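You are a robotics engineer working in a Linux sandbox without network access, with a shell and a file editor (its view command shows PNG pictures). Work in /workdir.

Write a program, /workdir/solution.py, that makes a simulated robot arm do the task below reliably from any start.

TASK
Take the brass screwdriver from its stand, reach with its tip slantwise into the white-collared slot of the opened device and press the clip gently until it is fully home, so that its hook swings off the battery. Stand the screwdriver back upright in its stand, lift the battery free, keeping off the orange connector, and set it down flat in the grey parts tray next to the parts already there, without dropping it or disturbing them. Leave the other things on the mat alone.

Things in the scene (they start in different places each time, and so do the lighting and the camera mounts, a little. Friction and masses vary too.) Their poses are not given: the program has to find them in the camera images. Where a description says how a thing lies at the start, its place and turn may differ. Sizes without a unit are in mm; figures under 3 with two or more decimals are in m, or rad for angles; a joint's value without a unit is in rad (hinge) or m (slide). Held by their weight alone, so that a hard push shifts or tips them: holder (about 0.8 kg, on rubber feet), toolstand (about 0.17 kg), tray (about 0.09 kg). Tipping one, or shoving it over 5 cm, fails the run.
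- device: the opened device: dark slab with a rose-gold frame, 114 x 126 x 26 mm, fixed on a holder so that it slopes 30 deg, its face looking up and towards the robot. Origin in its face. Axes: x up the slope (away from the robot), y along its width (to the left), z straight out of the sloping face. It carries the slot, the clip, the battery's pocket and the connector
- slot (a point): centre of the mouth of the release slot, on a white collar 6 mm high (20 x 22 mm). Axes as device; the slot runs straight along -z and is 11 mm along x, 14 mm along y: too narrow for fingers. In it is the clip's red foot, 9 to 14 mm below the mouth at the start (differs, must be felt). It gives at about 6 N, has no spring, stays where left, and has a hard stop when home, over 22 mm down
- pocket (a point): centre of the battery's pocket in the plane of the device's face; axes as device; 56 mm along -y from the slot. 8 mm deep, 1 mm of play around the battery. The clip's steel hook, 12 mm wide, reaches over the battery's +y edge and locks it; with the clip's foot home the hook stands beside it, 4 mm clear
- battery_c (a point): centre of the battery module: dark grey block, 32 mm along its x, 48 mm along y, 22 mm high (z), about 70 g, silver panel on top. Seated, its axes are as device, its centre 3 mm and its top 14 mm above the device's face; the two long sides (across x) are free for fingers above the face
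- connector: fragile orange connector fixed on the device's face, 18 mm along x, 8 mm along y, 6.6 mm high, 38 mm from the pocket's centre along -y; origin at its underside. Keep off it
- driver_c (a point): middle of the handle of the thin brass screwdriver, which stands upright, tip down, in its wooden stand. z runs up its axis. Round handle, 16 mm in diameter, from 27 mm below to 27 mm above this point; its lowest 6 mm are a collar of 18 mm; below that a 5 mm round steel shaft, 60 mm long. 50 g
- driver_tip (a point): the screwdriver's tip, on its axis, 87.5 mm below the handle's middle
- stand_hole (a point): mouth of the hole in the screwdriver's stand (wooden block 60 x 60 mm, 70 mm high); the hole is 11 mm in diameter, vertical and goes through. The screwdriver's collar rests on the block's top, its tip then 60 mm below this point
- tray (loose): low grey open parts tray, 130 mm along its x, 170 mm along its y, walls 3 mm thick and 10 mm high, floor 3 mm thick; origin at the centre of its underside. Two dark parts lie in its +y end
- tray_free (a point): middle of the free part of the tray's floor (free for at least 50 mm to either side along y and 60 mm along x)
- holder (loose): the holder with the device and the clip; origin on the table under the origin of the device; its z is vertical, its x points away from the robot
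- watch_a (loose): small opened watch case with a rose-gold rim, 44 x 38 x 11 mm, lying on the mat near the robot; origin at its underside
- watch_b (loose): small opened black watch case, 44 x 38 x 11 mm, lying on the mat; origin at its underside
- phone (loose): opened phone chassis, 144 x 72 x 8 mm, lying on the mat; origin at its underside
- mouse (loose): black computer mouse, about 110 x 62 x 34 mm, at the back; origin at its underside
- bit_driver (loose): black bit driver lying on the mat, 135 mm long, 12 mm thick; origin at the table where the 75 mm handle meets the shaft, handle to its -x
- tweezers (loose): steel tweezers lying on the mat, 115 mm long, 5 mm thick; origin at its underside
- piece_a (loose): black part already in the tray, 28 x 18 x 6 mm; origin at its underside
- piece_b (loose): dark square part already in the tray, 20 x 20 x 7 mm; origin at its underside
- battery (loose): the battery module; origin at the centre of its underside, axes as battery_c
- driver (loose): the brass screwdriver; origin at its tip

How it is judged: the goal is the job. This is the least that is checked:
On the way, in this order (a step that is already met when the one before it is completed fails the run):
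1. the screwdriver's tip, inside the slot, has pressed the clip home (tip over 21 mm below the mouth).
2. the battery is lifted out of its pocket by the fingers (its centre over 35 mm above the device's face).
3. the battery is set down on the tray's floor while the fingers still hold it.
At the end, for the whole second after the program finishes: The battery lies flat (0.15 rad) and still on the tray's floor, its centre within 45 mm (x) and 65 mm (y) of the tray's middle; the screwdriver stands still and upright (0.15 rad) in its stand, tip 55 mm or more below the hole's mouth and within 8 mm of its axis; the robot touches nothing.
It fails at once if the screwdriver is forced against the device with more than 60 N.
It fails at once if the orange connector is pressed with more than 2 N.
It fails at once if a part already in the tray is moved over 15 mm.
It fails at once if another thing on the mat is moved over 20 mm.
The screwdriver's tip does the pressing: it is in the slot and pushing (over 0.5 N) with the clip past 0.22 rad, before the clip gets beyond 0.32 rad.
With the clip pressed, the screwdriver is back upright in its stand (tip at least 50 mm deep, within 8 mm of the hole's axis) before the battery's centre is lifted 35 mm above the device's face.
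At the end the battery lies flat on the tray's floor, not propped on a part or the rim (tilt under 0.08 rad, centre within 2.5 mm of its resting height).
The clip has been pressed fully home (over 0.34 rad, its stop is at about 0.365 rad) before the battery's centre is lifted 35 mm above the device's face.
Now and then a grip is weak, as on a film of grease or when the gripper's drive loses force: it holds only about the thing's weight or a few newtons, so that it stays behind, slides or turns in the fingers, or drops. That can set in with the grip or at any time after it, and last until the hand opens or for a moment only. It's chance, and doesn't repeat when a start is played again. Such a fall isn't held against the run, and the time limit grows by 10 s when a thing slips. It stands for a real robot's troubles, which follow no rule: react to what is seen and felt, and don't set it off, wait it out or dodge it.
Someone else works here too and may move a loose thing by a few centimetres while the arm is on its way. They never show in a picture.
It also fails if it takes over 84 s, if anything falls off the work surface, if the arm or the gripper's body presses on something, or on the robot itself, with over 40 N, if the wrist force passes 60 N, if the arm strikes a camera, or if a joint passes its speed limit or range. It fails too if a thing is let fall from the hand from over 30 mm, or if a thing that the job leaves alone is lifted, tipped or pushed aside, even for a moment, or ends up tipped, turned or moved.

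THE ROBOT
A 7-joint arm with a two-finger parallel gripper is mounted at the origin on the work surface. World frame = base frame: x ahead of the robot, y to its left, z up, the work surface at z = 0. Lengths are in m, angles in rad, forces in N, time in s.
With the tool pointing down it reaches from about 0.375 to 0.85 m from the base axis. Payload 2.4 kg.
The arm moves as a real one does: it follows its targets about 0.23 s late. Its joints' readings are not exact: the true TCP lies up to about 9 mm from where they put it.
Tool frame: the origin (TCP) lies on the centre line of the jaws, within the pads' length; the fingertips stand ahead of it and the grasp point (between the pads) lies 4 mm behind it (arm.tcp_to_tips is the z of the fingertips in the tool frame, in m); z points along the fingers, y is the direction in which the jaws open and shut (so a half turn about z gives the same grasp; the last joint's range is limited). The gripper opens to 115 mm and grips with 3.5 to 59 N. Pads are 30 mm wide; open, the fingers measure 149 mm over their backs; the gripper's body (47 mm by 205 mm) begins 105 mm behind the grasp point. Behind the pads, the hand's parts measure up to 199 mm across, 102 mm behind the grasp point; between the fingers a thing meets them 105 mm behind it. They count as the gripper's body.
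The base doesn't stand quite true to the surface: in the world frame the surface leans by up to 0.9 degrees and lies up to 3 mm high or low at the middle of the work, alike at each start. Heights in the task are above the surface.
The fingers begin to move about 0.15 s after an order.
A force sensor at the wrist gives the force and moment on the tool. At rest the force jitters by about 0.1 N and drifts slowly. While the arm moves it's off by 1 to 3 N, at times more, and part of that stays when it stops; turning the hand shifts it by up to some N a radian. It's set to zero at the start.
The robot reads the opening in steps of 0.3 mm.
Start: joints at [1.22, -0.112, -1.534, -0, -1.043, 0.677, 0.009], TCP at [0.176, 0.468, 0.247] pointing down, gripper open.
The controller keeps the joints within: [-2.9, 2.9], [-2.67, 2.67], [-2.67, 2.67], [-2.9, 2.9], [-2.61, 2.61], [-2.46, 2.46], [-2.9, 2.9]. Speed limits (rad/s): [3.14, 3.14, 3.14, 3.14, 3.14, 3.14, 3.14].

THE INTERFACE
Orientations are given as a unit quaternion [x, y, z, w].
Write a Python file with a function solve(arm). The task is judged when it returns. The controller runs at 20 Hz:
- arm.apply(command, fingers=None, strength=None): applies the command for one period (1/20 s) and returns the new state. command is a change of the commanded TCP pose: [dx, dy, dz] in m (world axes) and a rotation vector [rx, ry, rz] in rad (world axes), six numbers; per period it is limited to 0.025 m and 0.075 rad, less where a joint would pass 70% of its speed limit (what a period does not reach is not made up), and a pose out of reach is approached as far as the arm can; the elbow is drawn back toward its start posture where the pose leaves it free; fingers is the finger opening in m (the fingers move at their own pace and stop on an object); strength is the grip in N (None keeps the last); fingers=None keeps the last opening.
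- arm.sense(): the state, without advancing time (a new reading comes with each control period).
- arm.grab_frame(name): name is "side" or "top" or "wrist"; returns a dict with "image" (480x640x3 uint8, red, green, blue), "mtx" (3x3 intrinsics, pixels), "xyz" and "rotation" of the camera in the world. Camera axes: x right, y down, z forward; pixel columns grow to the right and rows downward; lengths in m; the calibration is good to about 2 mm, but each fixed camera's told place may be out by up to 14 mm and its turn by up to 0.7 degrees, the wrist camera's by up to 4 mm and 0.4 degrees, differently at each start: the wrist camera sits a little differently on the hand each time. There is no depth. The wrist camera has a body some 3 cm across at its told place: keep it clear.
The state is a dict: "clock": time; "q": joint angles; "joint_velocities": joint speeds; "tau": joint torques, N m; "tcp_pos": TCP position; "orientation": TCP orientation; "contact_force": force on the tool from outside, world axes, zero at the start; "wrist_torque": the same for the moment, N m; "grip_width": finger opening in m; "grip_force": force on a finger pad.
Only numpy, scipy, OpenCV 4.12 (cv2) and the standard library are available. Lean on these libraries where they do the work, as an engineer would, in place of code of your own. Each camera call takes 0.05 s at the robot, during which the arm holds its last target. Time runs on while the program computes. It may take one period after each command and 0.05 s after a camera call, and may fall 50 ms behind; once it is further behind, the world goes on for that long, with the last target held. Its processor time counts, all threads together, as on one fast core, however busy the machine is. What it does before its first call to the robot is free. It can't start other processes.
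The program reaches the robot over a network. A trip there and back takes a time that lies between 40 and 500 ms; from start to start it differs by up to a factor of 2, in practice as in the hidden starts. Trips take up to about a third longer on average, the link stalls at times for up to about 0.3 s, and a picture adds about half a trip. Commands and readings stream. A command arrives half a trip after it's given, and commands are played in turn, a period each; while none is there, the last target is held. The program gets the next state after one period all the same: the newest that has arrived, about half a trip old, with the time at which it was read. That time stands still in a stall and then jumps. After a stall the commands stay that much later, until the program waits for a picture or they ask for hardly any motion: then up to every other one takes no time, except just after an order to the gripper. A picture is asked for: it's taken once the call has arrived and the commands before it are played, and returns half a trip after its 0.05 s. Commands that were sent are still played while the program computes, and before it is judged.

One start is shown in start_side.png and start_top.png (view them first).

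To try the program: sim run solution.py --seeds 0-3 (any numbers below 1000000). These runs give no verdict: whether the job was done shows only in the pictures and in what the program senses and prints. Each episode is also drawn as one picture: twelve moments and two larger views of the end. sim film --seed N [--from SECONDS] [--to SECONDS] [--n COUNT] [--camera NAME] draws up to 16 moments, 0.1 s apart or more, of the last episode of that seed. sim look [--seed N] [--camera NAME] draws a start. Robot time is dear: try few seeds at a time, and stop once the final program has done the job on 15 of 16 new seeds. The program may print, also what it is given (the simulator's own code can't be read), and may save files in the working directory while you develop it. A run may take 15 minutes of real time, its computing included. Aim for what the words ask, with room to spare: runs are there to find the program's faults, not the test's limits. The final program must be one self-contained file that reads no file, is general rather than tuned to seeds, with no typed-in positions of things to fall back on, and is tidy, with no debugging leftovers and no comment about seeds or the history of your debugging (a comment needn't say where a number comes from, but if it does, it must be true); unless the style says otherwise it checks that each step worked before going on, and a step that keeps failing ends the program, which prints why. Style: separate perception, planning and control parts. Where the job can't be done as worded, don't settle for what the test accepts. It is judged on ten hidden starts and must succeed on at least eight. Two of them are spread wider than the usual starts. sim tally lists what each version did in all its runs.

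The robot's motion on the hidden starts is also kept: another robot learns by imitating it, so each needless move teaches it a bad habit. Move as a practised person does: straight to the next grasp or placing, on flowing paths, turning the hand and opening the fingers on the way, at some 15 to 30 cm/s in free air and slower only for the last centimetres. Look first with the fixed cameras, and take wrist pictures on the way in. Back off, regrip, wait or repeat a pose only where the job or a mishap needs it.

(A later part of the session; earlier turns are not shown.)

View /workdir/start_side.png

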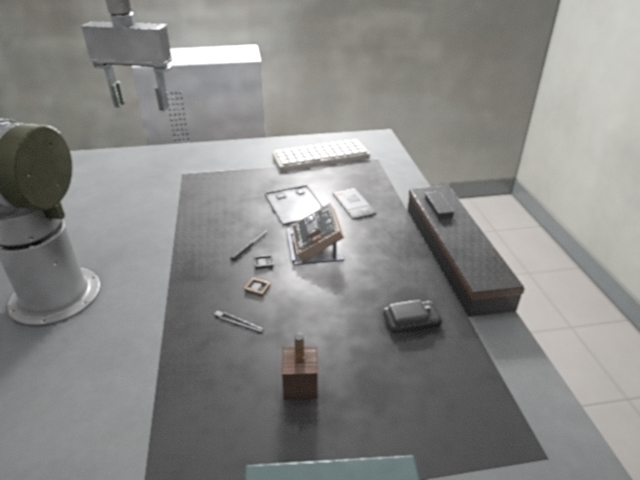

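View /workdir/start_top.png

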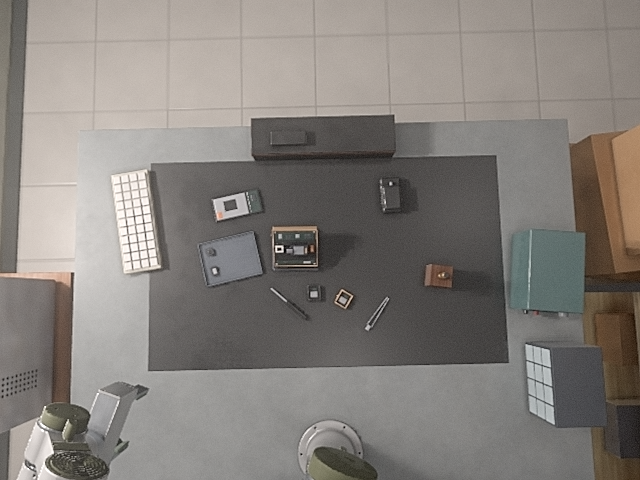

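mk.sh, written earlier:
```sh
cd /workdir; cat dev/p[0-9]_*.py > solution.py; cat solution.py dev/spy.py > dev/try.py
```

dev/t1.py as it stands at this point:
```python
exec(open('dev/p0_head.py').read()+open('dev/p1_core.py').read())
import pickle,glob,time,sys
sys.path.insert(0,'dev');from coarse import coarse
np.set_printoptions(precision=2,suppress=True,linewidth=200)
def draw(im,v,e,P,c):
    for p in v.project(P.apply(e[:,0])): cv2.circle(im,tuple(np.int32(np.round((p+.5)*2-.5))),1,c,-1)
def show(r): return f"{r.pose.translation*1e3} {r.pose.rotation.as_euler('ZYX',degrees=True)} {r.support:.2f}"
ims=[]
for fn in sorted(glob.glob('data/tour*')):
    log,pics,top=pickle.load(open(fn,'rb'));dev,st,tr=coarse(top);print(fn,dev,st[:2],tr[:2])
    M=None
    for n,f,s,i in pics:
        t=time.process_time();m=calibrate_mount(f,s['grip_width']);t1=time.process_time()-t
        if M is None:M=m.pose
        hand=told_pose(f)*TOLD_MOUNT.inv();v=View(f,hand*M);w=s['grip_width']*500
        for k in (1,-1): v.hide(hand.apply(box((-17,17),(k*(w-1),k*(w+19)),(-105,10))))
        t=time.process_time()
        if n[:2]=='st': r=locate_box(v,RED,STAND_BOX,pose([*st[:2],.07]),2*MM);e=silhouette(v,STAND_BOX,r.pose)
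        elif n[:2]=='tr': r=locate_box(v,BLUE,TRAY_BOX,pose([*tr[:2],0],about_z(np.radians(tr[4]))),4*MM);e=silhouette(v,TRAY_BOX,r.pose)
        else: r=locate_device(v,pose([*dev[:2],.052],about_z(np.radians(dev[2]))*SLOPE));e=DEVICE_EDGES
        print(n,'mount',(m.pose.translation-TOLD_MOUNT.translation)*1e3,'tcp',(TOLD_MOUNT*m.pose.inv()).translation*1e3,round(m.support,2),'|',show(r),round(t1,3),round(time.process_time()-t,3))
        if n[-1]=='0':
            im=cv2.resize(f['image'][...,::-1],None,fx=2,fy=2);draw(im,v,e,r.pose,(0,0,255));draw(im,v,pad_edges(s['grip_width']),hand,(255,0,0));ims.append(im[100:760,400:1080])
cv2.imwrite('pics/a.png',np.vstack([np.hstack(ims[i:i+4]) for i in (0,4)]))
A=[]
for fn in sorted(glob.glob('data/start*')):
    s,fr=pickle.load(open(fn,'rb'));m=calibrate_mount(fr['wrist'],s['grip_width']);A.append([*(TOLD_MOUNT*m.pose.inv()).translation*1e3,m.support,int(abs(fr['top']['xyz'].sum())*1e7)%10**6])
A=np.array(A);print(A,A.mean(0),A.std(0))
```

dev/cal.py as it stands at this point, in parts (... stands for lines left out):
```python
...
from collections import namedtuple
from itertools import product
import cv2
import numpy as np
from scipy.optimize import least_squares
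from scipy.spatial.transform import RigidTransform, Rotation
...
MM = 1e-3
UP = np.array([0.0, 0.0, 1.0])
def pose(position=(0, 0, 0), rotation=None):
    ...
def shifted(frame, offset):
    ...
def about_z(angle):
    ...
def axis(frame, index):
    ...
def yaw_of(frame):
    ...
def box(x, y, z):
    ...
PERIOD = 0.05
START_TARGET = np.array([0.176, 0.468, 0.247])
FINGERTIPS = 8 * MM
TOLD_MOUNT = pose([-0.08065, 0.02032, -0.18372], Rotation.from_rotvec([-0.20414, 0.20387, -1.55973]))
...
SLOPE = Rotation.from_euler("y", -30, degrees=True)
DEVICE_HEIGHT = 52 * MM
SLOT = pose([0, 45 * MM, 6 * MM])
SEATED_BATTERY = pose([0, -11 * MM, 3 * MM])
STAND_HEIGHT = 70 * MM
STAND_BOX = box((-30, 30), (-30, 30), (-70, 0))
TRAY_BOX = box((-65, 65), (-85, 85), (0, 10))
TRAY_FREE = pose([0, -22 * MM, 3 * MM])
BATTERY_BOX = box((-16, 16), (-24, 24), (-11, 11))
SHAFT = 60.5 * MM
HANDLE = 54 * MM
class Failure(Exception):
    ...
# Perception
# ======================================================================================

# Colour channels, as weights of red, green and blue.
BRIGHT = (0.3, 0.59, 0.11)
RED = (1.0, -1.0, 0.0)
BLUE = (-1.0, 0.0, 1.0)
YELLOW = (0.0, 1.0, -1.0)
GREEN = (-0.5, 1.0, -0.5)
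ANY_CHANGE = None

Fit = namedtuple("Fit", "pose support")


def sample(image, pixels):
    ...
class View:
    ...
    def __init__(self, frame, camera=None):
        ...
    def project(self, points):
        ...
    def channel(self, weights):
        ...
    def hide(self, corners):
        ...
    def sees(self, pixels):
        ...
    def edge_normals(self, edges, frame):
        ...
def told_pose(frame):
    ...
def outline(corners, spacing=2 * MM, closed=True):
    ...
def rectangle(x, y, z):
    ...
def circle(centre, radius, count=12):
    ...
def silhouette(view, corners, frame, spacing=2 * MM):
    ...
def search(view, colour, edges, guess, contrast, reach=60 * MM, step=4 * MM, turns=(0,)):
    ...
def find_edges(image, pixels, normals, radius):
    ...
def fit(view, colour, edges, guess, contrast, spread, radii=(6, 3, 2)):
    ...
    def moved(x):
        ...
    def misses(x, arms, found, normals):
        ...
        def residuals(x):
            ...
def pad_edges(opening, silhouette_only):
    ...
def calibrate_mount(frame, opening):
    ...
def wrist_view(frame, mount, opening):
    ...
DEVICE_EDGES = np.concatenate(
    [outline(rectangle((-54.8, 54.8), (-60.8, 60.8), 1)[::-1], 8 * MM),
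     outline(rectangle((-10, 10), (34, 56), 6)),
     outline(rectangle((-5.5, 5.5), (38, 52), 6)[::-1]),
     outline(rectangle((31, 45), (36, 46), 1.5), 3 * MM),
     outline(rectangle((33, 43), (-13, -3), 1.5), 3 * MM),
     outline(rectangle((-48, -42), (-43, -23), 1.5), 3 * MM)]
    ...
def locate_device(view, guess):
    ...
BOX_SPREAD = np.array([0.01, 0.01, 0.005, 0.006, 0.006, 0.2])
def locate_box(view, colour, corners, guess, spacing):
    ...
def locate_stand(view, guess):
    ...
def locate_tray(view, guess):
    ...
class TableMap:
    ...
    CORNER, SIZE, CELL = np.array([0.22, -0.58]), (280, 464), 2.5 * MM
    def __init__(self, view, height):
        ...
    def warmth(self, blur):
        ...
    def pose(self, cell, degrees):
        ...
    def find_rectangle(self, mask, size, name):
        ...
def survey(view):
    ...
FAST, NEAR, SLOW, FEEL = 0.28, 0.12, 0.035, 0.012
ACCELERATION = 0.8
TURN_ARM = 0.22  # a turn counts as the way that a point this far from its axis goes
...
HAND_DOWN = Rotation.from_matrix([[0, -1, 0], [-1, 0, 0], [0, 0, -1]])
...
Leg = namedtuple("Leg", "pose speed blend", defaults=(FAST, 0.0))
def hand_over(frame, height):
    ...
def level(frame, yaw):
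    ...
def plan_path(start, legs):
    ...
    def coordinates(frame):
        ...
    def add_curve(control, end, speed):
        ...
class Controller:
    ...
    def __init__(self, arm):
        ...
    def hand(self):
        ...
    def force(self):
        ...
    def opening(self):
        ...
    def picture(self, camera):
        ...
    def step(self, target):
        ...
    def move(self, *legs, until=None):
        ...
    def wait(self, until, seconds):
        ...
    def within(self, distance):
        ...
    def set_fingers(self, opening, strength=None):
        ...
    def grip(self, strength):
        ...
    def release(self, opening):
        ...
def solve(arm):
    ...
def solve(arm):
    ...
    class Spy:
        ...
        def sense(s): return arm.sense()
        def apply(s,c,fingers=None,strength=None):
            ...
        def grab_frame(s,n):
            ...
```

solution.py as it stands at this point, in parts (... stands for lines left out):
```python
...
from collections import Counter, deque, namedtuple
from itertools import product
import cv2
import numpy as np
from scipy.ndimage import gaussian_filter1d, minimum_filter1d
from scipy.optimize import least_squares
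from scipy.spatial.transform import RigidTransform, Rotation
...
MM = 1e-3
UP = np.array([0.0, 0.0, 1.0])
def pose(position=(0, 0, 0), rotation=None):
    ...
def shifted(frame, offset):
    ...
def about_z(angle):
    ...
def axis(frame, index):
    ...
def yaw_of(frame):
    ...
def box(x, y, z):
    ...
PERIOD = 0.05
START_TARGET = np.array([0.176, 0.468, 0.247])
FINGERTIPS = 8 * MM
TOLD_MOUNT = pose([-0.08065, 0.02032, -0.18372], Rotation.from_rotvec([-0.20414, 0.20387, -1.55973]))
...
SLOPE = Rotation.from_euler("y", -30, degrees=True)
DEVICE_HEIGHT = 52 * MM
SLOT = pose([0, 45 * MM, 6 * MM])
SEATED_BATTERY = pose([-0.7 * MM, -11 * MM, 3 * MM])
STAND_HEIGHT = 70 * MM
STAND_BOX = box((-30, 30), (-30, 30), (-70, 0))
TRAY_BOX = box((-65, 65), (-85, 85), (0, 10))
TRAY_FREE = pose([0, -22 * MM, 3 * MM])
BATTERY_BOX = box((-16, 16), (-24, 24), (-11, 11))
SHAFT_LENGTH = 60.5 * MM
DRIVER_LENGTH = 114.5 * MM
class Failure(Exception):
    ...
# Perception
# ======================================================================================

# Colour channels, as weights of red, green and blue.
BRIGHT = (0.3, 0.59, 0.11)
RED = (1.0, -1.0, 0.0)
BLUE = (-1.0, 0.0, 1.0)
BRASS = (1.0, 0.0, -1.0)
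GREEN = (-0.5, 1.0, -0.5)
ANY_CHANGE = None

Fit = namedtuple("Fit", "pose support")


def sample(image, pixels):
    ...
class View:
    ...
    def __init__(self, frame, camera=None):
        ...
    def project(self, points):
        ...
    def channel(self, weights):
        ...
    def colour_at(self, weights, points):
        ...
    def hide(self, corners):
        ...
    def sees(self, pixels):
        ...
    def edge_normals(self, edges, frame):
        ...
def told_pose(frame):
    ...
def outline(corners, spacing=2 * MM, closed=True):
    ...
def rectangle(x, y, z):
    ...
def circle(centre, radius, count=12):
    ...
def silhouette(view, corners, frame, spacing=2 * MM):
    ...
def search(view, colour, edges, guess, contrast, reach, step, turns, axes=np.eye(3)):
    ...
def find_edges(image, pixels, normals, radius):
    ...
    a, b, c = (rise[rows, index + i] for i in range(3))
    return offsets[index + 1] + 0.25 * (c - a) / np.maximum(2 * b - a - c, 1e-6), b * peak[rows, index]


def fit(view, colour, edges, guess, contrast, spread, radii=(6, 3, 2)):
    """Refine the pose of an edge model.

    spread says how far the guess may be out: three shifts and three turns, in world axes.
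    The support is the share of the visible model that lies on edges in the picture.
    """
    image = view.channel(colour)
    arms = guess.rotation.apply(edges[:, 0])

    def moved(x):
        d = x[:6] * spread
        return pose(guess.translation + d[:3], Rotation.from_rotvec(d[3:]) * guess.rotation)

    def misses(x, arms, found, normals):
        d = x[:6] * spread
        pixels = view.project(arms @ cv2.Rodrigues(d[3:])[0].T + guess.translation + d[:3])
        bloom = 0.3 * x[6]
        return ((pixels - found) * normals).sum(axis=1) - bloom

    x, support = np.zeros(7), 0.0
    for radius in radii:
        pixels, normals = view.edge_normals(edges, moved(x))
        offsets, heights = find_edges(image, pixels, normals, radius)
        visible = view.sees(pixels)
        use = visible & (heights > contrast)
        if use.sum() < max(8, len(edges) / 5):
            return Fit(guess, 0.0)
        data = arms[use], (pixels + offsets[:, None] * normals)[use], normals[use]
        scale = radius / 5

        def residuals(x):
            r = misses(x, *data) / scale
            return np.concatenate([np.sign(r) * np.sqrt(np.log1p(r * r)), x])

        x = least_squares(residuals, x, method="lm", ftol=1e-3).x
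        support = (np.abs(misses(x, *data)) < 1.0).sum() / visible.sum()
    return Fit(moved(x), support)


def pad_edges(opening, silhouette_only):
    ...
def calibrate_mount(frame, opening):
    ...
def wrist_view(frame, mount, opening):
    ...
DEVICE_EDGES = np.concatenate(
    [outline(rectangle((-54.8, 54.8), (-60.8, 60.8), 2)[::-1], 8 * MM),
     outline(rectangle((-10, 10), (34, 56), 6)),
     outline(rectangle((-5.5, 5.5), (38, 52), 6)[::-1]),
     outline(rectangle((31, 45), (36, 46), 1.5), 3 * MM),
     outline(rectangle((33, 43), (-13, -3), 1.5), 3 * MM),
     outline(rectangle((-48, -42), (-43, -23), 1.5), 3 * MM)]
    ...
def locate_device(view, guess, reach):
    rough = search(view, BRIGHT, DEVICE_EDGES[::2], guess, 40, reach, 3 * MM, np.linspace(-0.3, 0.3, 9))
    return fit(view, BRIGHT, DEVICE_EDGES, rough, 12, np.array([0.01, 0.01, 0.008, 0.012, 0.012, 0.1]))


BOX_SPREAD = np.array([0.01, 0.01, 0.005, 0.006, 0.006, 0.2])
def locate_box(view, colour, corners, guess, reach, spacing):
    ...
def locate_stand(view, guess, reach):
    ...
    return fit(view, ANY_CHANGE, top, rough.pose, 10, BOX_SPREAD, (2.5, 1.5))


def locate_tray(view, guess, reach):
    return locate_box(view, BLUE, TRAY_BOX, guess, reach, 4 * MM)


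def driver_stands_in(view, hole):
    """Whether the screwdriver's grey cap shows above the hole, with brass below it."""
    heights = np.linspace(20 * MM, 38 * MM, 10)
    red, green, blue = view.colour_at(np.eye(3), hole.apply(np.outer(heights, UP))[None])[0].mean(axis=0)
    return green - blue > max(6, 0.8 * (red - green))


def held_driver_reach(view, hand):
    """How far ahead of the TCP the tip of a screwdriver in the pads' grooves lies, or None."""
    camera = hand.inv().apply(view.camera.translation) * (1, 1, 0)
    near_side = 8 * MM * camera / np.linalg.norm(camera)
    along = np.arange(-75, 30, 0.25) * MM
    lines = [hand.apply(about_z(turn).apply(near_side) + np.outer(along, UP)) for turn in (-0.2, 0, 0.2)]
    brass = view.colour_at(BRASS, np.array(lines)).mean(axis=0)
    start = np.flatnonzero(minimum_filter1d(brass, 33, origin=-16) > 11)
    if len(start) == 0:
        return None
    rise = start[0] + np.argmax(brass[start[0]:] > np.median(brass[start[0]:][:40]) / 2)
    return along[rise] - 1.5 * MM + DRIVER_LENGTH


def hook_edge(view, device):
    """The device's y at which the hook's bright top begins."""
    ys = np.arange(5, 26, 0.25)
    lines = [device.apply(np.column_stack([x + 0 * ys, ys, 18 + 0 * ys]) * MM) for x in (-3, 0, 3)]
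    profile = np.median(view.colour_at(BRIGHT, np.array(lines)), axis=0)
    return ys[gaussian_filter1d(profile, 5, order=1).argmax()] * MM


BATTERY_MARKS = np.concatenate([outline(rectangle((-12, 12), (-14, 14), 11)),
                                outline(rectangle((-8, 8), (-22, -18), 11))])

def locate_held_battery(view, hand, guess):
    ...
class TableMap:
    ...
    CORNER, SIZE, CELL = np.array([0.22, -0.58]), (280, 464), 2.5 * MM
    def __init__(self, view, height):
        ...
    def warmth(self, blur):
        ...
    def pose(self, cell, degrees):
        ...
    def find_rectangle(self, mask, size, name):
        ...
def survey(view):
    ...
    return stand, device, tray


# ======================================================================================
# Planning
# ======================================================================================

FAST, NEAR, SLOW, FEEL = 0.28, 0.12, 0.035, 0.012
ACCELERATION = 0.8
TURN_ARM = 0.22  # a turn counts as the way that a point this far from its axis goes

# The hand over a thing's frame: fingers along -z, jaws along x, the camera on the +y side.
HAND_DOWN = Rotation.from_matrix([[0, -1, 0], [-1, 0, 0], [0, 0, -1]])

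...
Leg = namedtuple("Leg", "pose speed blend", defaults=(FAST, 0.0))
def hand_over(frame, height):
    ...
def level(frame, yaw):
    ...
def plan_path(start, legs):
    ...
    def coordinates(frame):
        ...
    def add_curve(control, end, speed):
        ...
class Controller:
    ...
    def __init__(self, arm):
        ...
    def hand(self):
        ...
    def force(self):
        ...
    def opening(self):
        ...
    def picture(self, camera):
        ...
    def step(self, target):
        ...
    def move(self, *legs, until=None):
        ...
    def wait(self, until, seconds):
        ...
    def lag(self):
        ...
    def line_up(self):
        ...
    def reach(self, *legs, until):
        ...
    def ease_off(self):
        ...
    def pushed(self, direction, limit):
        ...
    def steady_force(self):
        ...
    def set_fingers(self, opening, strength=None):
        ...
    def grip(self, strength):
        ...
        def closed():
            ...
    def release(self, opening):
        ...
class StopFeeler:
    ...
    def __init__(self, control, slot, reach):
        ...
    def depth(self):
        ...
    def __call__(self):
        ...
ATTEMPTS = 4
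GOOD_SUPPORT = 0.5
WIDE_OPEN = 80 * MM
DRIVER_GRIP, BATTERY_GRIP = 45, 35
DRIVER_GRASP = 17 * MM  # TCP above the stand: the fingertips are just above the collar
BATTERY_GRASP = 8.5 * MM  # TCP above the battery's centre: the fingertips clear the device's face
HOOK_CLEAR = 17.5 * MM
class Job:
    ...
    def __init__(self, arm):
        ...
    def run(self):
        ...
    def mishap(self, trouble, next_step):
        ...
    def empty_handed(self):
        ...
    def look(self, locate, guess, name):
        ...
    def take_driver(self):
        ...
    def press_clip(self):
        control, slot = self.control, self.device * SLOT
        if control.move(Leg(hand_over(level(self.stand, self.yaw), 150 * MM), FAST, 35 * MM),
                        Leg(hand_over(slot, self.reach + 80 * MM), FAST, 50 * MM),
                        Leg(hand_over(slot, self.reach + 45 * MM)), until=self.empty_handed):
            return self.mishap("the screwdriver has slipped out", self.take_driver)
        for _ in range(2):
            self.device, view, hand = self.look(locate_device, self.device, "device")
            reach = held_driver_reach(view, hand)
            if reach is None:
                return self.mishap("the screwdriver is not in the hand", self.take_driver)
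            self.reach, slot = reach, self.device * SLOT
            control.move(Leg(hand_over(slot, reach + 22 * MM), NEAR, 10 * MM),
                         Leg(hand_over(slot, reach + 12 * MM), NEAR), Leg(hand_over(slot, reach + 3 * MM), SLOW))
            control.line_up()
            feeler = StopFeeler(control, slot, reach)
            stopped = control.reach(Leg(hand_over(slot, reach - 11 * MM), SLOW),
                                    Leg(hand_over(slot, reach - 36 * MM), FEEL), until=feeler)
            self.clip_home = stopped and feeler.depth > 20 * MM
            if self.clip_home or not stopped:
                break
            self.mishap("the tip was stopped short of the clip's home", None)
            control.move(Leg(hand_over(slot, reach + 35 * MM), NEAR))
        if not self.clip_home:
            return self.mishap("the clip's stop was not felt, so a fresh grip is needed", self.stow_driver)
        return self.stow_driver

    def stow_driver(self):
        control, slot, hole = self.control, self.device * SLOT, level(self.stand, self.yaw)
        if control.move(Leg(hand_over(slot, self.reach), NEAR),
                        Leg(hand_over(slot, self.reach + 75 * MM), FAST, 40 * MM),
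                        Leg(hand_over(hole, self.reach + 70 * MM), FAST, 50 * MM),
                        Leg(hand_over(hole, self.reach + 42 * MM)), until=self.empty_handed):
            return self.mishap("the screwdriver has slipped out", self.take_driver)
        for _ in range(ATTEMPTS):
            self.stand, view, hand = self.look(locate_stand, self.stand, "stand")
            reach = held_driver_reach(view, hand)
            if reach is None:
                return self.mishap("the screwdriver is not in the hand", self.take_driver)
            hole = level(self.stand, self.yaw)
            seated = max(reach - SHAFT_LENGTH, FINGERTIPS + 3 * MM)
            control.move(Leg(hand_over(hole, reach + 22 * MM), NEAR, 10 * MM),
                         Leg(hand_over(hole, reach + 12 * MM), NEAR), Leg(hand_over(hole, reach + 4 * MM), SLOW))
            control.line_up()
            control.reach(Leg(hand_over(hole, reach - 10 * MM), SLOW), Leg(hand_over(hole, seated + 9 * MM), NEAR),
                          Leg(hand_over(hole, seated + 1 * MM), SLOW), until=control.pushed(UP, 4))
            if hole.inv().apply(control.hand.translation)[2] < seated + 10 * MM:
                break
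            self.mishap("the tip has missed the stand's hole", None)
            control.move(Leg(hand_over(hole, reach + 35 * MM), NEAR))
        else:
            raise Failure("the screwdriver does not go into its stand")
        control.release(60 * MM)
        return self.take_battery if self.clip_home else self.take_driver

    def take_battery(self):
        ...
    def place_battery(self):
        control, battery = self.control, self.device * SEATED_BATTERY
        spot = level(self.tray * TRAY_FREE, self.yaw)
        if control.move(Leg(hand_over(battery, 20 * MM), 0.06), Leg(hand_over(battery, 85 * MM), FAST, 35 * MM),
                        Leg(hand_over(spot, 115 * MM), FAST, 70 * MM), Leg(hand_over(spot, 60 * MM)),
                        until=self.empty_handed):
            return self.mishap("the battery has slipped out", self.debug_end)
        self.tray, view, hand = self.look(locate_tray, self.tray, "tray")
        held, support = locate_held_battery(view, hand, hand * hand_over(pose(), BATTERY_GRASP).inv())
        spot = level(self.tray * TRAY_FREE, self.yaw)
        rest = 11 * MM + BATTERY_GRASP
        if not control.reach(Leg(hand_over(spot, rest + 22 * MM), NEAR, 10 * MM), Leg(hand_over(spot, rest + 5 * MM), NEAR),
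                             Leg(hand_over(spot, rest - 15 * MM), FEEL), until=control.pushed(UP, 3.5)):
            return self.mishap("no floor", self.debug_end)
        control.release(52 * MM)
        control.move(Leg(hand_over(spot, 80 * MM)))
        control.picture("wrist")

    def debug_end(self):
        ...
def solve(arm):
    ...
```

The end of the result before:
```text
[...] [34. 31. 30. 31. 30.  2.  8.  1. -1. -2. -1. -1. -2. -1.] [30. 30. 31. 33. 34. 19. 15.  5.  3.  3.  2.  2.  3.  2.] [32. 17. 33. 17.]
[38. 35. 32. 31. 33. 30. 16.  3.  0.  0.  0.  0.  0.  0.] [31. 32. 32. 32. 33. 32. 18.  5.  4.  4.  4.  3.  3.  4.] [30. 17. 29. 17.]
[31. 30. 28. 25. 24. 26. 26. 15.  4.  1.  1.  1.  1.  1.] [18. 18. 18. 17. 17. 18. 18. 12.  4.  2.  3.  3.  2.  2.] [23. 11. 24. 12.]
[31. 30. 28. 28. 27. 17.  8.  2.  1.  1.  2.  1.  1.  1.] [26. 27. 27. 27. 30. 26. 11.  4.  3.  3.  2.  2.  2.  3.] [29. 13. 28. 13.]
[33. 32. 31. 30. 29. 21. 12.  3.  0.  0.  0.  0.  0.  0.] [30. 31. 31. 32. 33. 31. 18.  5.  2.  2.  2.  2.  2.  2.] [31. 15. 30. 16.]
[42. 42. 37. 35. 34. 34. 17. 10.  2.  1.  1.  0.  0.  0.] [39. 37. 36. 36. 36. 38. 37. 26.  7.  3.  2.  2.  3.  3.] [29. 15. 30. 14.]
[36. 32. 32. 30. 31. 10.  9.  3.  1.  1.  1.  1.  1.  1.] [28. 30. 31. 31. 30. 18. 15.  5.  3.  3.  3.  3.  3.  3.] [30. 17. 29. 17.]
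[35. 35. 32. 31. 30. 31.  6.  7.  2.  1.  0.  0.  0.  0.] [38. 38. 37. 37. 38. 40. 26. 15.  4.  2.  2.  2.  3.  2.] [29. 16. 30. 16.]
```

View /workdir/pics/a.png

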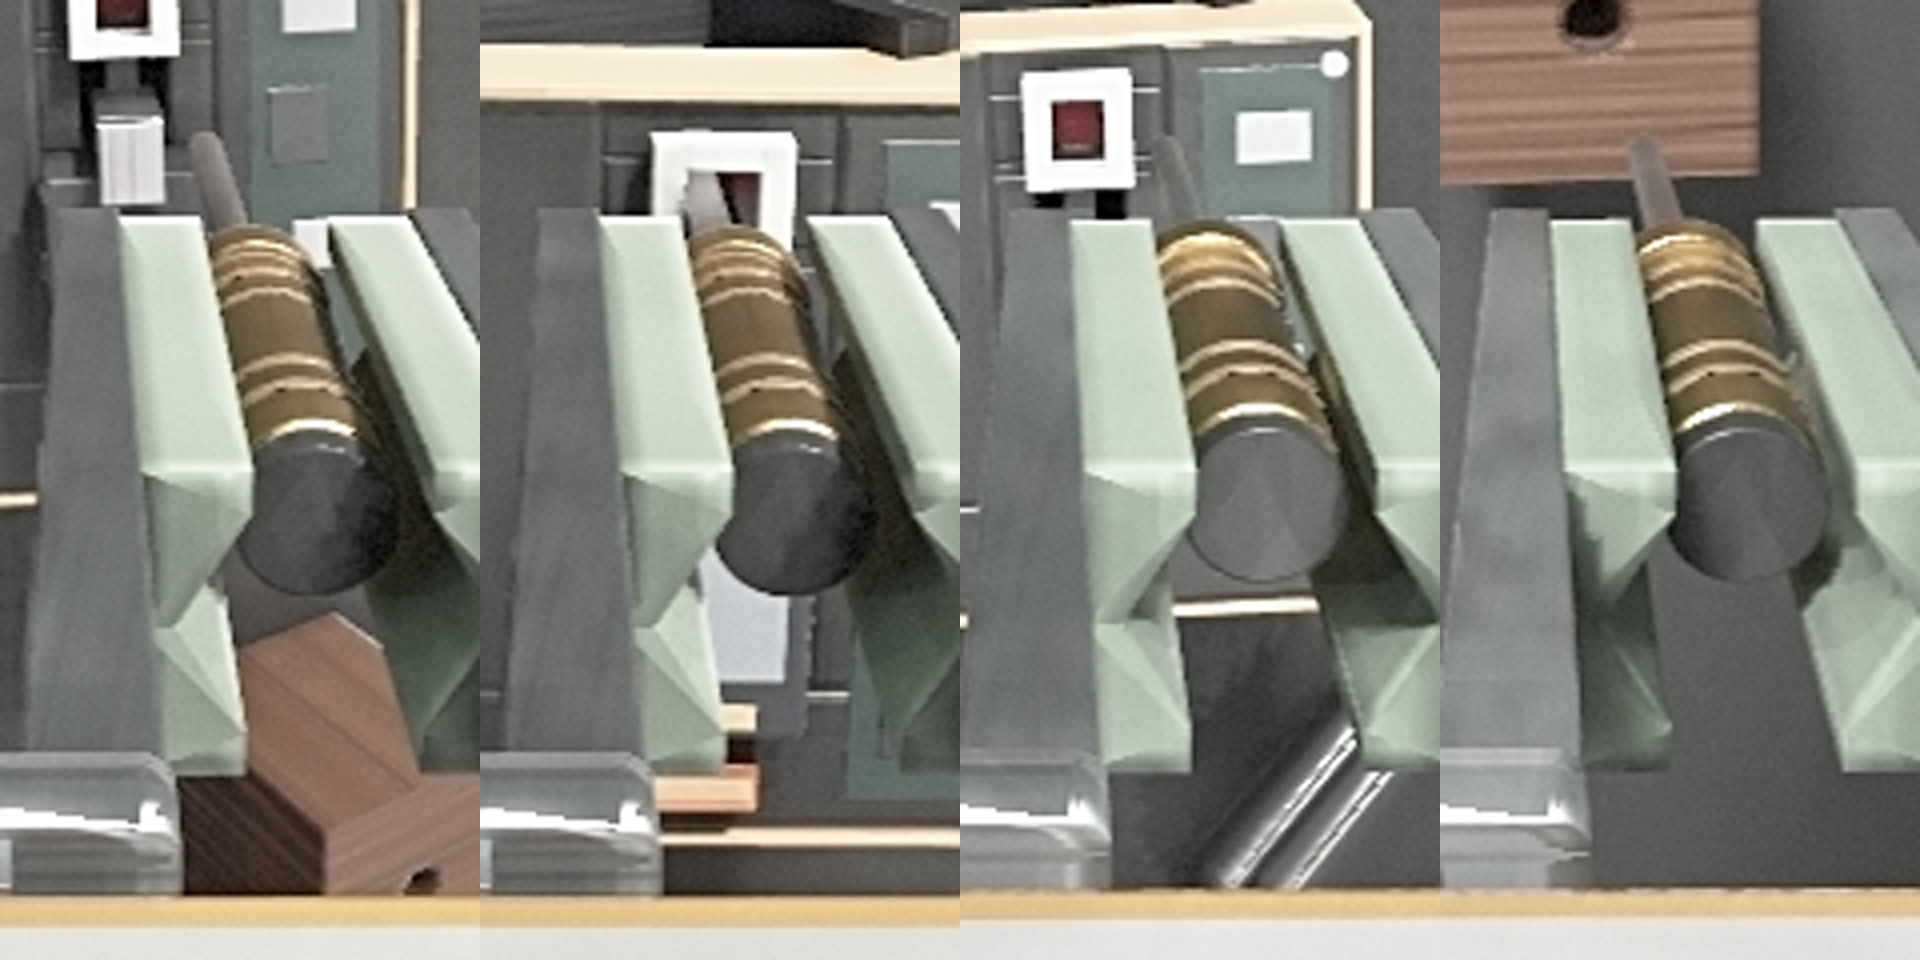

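```bash
cd /workdir; python3 - <<'E'
s=open('dev/p2_things.py').read()
a=s.index("def driver_stands_in");b=s.index("def hook_edge")
s=s[:a]+'''def driver_stands_in(view, hole):
    """Whether the stand's hole is hidden by something yellower than the wood around it."""
    handle = view.colour_at(YELLOW, hole.apply(np.outer(np.arange(0, 16, 2) * MM, UP))[None])
    wood = view.colour_at(YELLOW, hole.apply(circle((0, 0, 0), 24))[None])
    return np.median(handle) > np.median(wood)


def held_driver_reach(view, hand):
    """How far ahead of the TCP the tip of a screwdriver in the pads' grooves lies, or None.

    Along the grooves, the grey cap is followed by the brass handle.
    """
    camera = hand.inv().apply(view.camera.translation) * (1, 1, 0)
    near_side = 8 * MM * camera / np.linalg.norm(camera)
    along = np.arange(-85, 60) * MM
    lines = [hand.apply(about_z(turn).apply(near_side) + np.outer(along, UP)) for turn in (-0.2, 0, 0.2)]
    brass = view.colour_at(BRASS, np.array(lines)).mean(axis=0)
    match = np.correlate(brass, np.r_[np.full(20, -1 / 20), np.full(45, 1 / 45)])
    if match.max() < 4:
        return None
    cap = hand * pose((along[match.argmax() + 20] - 2 * MM) * UP)
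    spread = np.array([0.3 * MM, 0.3 * MM, 3 * MM, 1e-4, 1e-4, 1e-4])
    cap = fit(view, ANY_CHANGE, outline(circle((0, 0, 0), 8.1, 36)), cap, 8, spread, (4, 2)).pose
    return hand.inv().apply(cap.translation)[2] + DRIVER_LENGTH


'''+s[b:]
open('dev/p2_things.py','w').write(s)
s=open('dev/p1_core.py').read()
s=s.replace("BRASS = (1.0, 0.0, -1.0)","YELLOW = (0.0, 1.0, -1.0)\nBRASS = (-0.4, 1.4, -1.0)")
s=s.replace("three turns, in world axes.","three turns, in its own axes.")
a=s.index("    arms = guess.rotation");b=s.index("        bloom")
s=s[:a]+'''    place = guess.as_matrix()[:3]

    def moved(x):
        d = x[:6] * spread
        return guess * pose(d[:3], Rotation.from_rotvec(d[3:]))

    def misses(x, points, found, normals):
        d = x[:6] * spread
        pixels = view.project((points @ cv2.Rodrigues(d[3:])[0].T + d[:3]) @ place[:, :3].T + place[:, 3])
'''+s[b:]
s=s.replace("data = arms[use],","data = edges[use, 0],")
open('dev/p1_core.py','w').write(s)
s=open('dev/p2_things.py').read()
s=s.replace("""    return fit(view, BRIGHT, DEVICE_EDGES, rough, 12, np.array([0.01, 0.01, 0.008, 0.012, 0.012, 0.1]))""","""    return fit(view, BRIGHT, DEVICE_EDGES, rough, 12, np.array([0.01, 0.01, 0.01, 0.025, 0.015, 0.1]))""")
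open('dev/p2_things.py','w').write(s)
s=open('dev/p3_plan.py').read()
s=s.replace("FAST, NEAR, SLOW, FEEL = 0.28, 0.12, 0.035, 0.012","FAST, NEAR, SLOW, PRESS, FEEL = 0.28, 0.12, 0.035, 0.016, 0.006")
open('dev/p3_plan.py','w').write(s)
s=open('dev/p5_job.py').read()
s=s.replace("""        if control.move(Leg(hand_over(level(self.stand, self.yaw), 150 * MM), FAST, 35 * MM),""","""        hole = level(self.stand, self.yaw)
        if control.move(Leg(hand_over(hole, DRIVER_GRASP + 6 * MM), SLOW), Leg(hand_over(hole, 50 * MM), NEAR),
                        Leg(hand_over(hole, 150 * MM), FAST, 35 * MM),""")
s=s.replace("""                                    Leg(hand_over(slot, reach - 36 * MM), FEEL)""","""                                    Leg(hand_over(slot, reach - 26 * MM), PRESS),
                                    Leg(hand_over(slot, reach - 38 * MM), FEEL)""")
s=s.replace("""Leg(hand_over(spot, rest + 5 * MM), NEAR),""","""Leg(hand_over(spot, rest + 10 * MM), NEAR),
                             Leg(hand_over(spot, rest + 3 * MM), SLOW),""").replace("pushed(UP, 3.5)","pushed(UP, 3)")
open('dev/p5_job.py','w').write(s)
E
cat > dev/t5.py <<'E'
exec(open('solution.py').read())
import pickle,glob
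for fn in glob.glob('data/run*'):
    log,pics=pickle.load(open(fn,'rb'));st,_,_=survey(View(pics[0][1]))
    M=calibrate_mount(pics[1][1],pics[1][2]['grip_width']).pose;o=[]
    for n,f,s,i in pics[1:]:
        if n!='wrist':continue
        v,h=wrist_view(f,M,s['grip_width'])
        if s['grip_width']<.02:r=held_driver_reach(v,h);o.append(r and round(float(r)*1e3,1))
        if np.linalg.norm((h.translation-st.translation)[:2])<.07:o.append(bool(driver_stands_in(v,locate_stand(v,st,.06).pose)))
    print(fn,o)
E
cat > dev/run.sh <<'E'
cd /workdir; sim run ${2:-dev/try.py} --seeds $1 | sed 's/peaks (.*): //' | grep -v 'printed:' | awk '/drawn/{if(n++)next}1'
E
sh dev/mk.sh; python3 dev/t5.py; sh dev/run.sh 8-19
```

```text
data/run_328111.pkl [True, 80.5, 82.5, False]
data/run_787427.pkl [True, 76.5, 76.5, False]
data/run_656809.pkl [True]
data/run_539370.pkl [True, 79.5, 79.5, False]
data/run_62986.pkl [True, 76.5, 77.5, 77.5, False, True, 76.5, 76.5, False]
data/run_114529.pkl [True, 77.5, 78.5, False]
data/run_862526.pkl [True, 77.5, 77.5, False]
data/run_643536.pkl [True, 78.5, 78.5, False]
seed 8: ran (27.24 s, 0.27 s of it while the program computed)
  {'wrist_N': 16.43, 'joint_speed': 0.33}
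    Done: the screwdriver is in its stand and the battery lies in the tray.
    key 58852
    mount s0.74 | stand[401.5 -328.0 65.9 -11.2 s0.84] | device[626.7 -72.8 45.3 9.8 s0.98] | L=75.5 | PRESS True 10.2..24.6 F6.0/14.4 | stand[399.3 -326.5 65.0 -10.8 s0.89] | L=75.5 | device[629.9 -71.2 45.1 8.8 s0.96] | hook=19.8 | tray[458.5 219.4 -4.4 -3.2 s0.92] | held[-0.1 -1.1 -0.3][-1.5  0.6 -0.1] s0.82 | touch 14.8 early
seed 9: ran (17.27 s, 0.42 s of it while the program computed)
  {'wrist_N': 15.57, 'joint_speed': 0.29}
    14.5 s: the tip has missed the stand's hole
    Stopped: the wrist camera does not show the stand
    key 949253
    mount s0.78 | stand[520.1 -240.4 63.7 70.0 s0.94] | device[620.1 11.0 45.5 9.4 s0.99] | L=76.5 | PRESS True 10.9..26.2 F5.6/10.0 | stand[519.9 -245.3 77.8 68.5 s0.31] | stand[516.1 -243.5 61.9 70.8 s0.78] | L=77.5 | touch 59.5 early | stand[520.5 -249.7 66.1 71.3 s0.41] | stand[518.5 -247.8 77.7 71.4 s0.38] | stand[519.2 -249.3 66.7 71.4 s0.33]
seed 10: ran (24.02 s, 0.12 s of it while the program computed)
  {'wrist_N': 16.56, 'joint_speed': 0.34}
    Done: the screwdriver is in its stand and the battery lies in the tray.
    key 16754
    mount s0.71 | stand[615.9 196.5 63.7 -7.4 s0.83] | device[623.4 -47.3 47.5 -11.8 s0.92] | L=77.5 | PRESS True 14.1..26.9 F5.9/9.2 | stand[614.9 196.0 62.1 -7.7 s0.89] | L=77.5 | device[623.6 -45.6 46.6 -11.9 s1.00] | hook=19.5 | tray[628.1 -283.6 -7.5 17.4 s0.89] | held[ 0.2 -0.4 -1.5][-1.1 -0.7  0.3] s0.85 | touch 16.0 early
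seed 11: ran (26.47 s, 0.24 s of it while the program computed)
  {'wrist_N': 15.09, 'joint_speed': 0.41}
    Done: the screwdriver is in its stand and the battery lies in the tray.
    key 753500
    mount s0.63 | stand[461.0 358.3 65.1 1.0 s0.87] | device[524.5 31.4 49.4 -16.0 s0.88] | L=80.5 | PRESS True 14.8..29.5 F6.2/9.1 | stand[458.2 358.9 64.0 0.4 s0.97] | L=80.5 | device[524.5 33.1 48.1 -15.9 s0.97] | hook=19.8 | tray[440.3 -279.4 -5.1 11.6 s0.64] | held[ 0.  -0.1  0.4][-1.4  0.9  0.4] s0.81 | touch 13.7 early
seed 12: ran (26.65 s, 0.21 s of it while the program computed)
  {'wrist_N': 13.3, 'joint_speed': 0.2}
    Done: the screwdriver is in its stand and the battery lies in the tray.
    key 838134
    mount s0.74 | stand[555.7 335.5 62.6 1.9 s0.77] | device[695.0 -74.0 45.7 -11.0 s0.93] | L=80.5 | PRESS True 18.8..33.5 F5.9/8.7 | stand[553.6 335.4 61.8 1.5 s0.96] | L=77.5 | device[696.0 -72.2 44.9 -11.0 s1.00] | hook=19.8 | tray[483.3 -343.6 -6.5 -2.1 s0.92] | held[ 0.   0.1 -0.9][-1.   0.7 -0.1] s0.84 | touch 15.6 early
seed 13: ran (24.88 s, 0.28 s of it while the program computed)
  {'wrist_N': 13.76, 'joint_speed': 0.4}
    Done: the screwdriver is in its stand and the battery lies in the tray.
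    key 142537
    mount s0.76 | stand[549.0 276.1 65.0 14.4 s0.91] | device[554.0 111.4 51.1 -8.1 s0.90] | L=80.5 | PRESS True 11.8..26.2 F6.6/11.1 | stand[547.7 274.6 64.0 14.3 s0.95] | L=84.5 | device[554.8 112.5 48.9 -8.6 s0.97] | hook=19.8 | tray[520.9 -357.7 -6.8 -3.8 s0.93] | held[ 0.1  0.4 -1. ][-1.   0.6  0.2] s0.89 | touch 15.1 early
seed 14: ran (26.37 s, 0.17 s of it while the program computed)
  {'wrist_N': 17.32, 'joint_speed': 0.27}
    Done: the screwdriver is in its stand and the battery lies in the tray.
    key 51230
    mount s0.78 | stand[525.2 294.3 64.6 -20.0 s0.94] | device[677.4 -42.4 44.8 12.3 s0.92] | L=78.5 | PRESS True 13.7..28.8 F5.9/10.0 | stand[526.3 292.1 63.4 -19.9 s0.50] | L=78.5 | device[678.4 -40.8 44.7 12.4 s1.00] | hook=19.8 | tray[470.6 -193.9 -5.6 0.2 s0.91] | held[ 0.  -1.6 -3. ][-0.9  0.8 -0.1] s0.78 | touch 17.0 early
seed 15: ran (26.68 s, 0.3 s of it while the program computed)
  {'wrist_N': 14.31, 'joint_speed': 0.39}
    Done: the screwdriver is in its stand and the battery lies in the tray.
    key 932073
    mount s0.76 | stand[462.5 238.7 63.7 15.4 s0.71] | device[544.7 51.2 49.7 -15.3 s1.00] | L=83.5 | PRESS True 24.0..33.8 F5.9/8.9 | stand[459.4 240.4 60.7 15.4 s0.83] | L=83.5 | device[546.7 51.6 47.6 -15.7 s1.00] | hook=19.8 | tray[467.3 -285.0 -6.0 15.7 s0.60] | held[-0.2  1.6  0.8][-0.5  1.4 -0.1] s0.88 | touch 13.3 early
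seed 16: ran (25.4 s, 0.21 s of it while the program computed)
  {'wrist_N': 15.87, 'joint_speed': 0.24}
    Done: the screwdriver is in its stand and the battery lies in the tray.
    key 560246
    mount s0.71 | stand[428.1 276.9 60.8 9.0 s0.92] | device[605.6 5.2 47.1 -5.1 s0.92] | L=77.5 | PRESS True 18.2..31.9 F5.8/8.6 | stand[426.4 278.3 62.7 8.9 s0.89] | L=77.5 | device[606.8 7.0 46.0 -5.5 s1.00] | hook=19.8 | tray[503.3 -204.6 -5.9 19.4 s0.93] | held[ 0.1 -0.4 -1.4][-0.8  0.9 -0.1] s0.79 | touch 14.9 early
seed 17: ran (24.01 s, 0.06 s of it while the program computed)
  {'wrist_N': 11.87, 'joint_speed': 0.24}
    Done: the screwdriver is in its stand and the battery lies in the tray.
    key 68459
    mount s0.57 | stand[502.8 213.2 68.9 5.1 s0.78] | device[646.0 11.6 46.3 -4.5 s0.92] | L=81.5 | PRESS True 14.1..26.1 F6.0/9.3 | stand[500.9 210.8 62.4 4.6 s0.92] | L=81.5 | device[648.3 12.9 45.2 -5.3 s0.98] | hook=19.8 | tray[579.0 -271.4 -7.7 -18.7 s0.76] | held[ 0.3  0.1 -0.9][-1.2 -1.   0.2] s0.86 | touch 15.3 early
seed 18: ran (23.25 s, 0.05 s of it while the program computed)
  {'wrist_N': 11.1, 'joint_speed': 0.33}
    Done: the screwdriver is in its stand and the battery lies in the tray.
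    key 707958
    mount s0.79 | stand[551.6 226.5 64.1 10.9 s0.77] | device[637.2 56.9 48.3 -14.1 s0.96] | L=80.5 | PRESS True 16.4..29.7 F5.8/8.6 | stand[549.5 226.6 62.5 10.7 s0.98] | L=80.5 | device[638.7 57.5 46.8 -14.4 s1.00] | hook=20.0 | tray[591.0 -260.7 -8.3 -19.1 s0.98] | held[ 0.1  0.3 -2.1][-1.6  0.2  0.1] s0.91 | touch 17.5 early
seed 19: ran (26.62 s, 0.28 s of it while the program computed)
  {'wrist_N': 11.17, 'joint_speed': 0.37}
    Done: the screwdriver is in its stand and the battery lies in the tray.
    key 999496
    mount s0.70 | stand[548.2 403.1 64.8 -2.9 s0.62] | device[515.4 36.0 49.6 -14.9 s0.86] | L=77.5 | PRESS True 13.3..26.0 F6.5/9.2 | stand[545.8 401.9 62.8 -3.0 s0.97] | L=77.5 | device[516.4 37.6 48.1 -15.1 s0.97] | hook=19.5 | tray[568.2 -363.9 -8.0 4.8 s1.00] | held[ 0.3  0.7 -1.2][ 1.1 -0.7  0.3] s0.85 | touch 16.6 early
seed 8 drawn, picture: /workdir/pics/film_54_8.png
12 run
```

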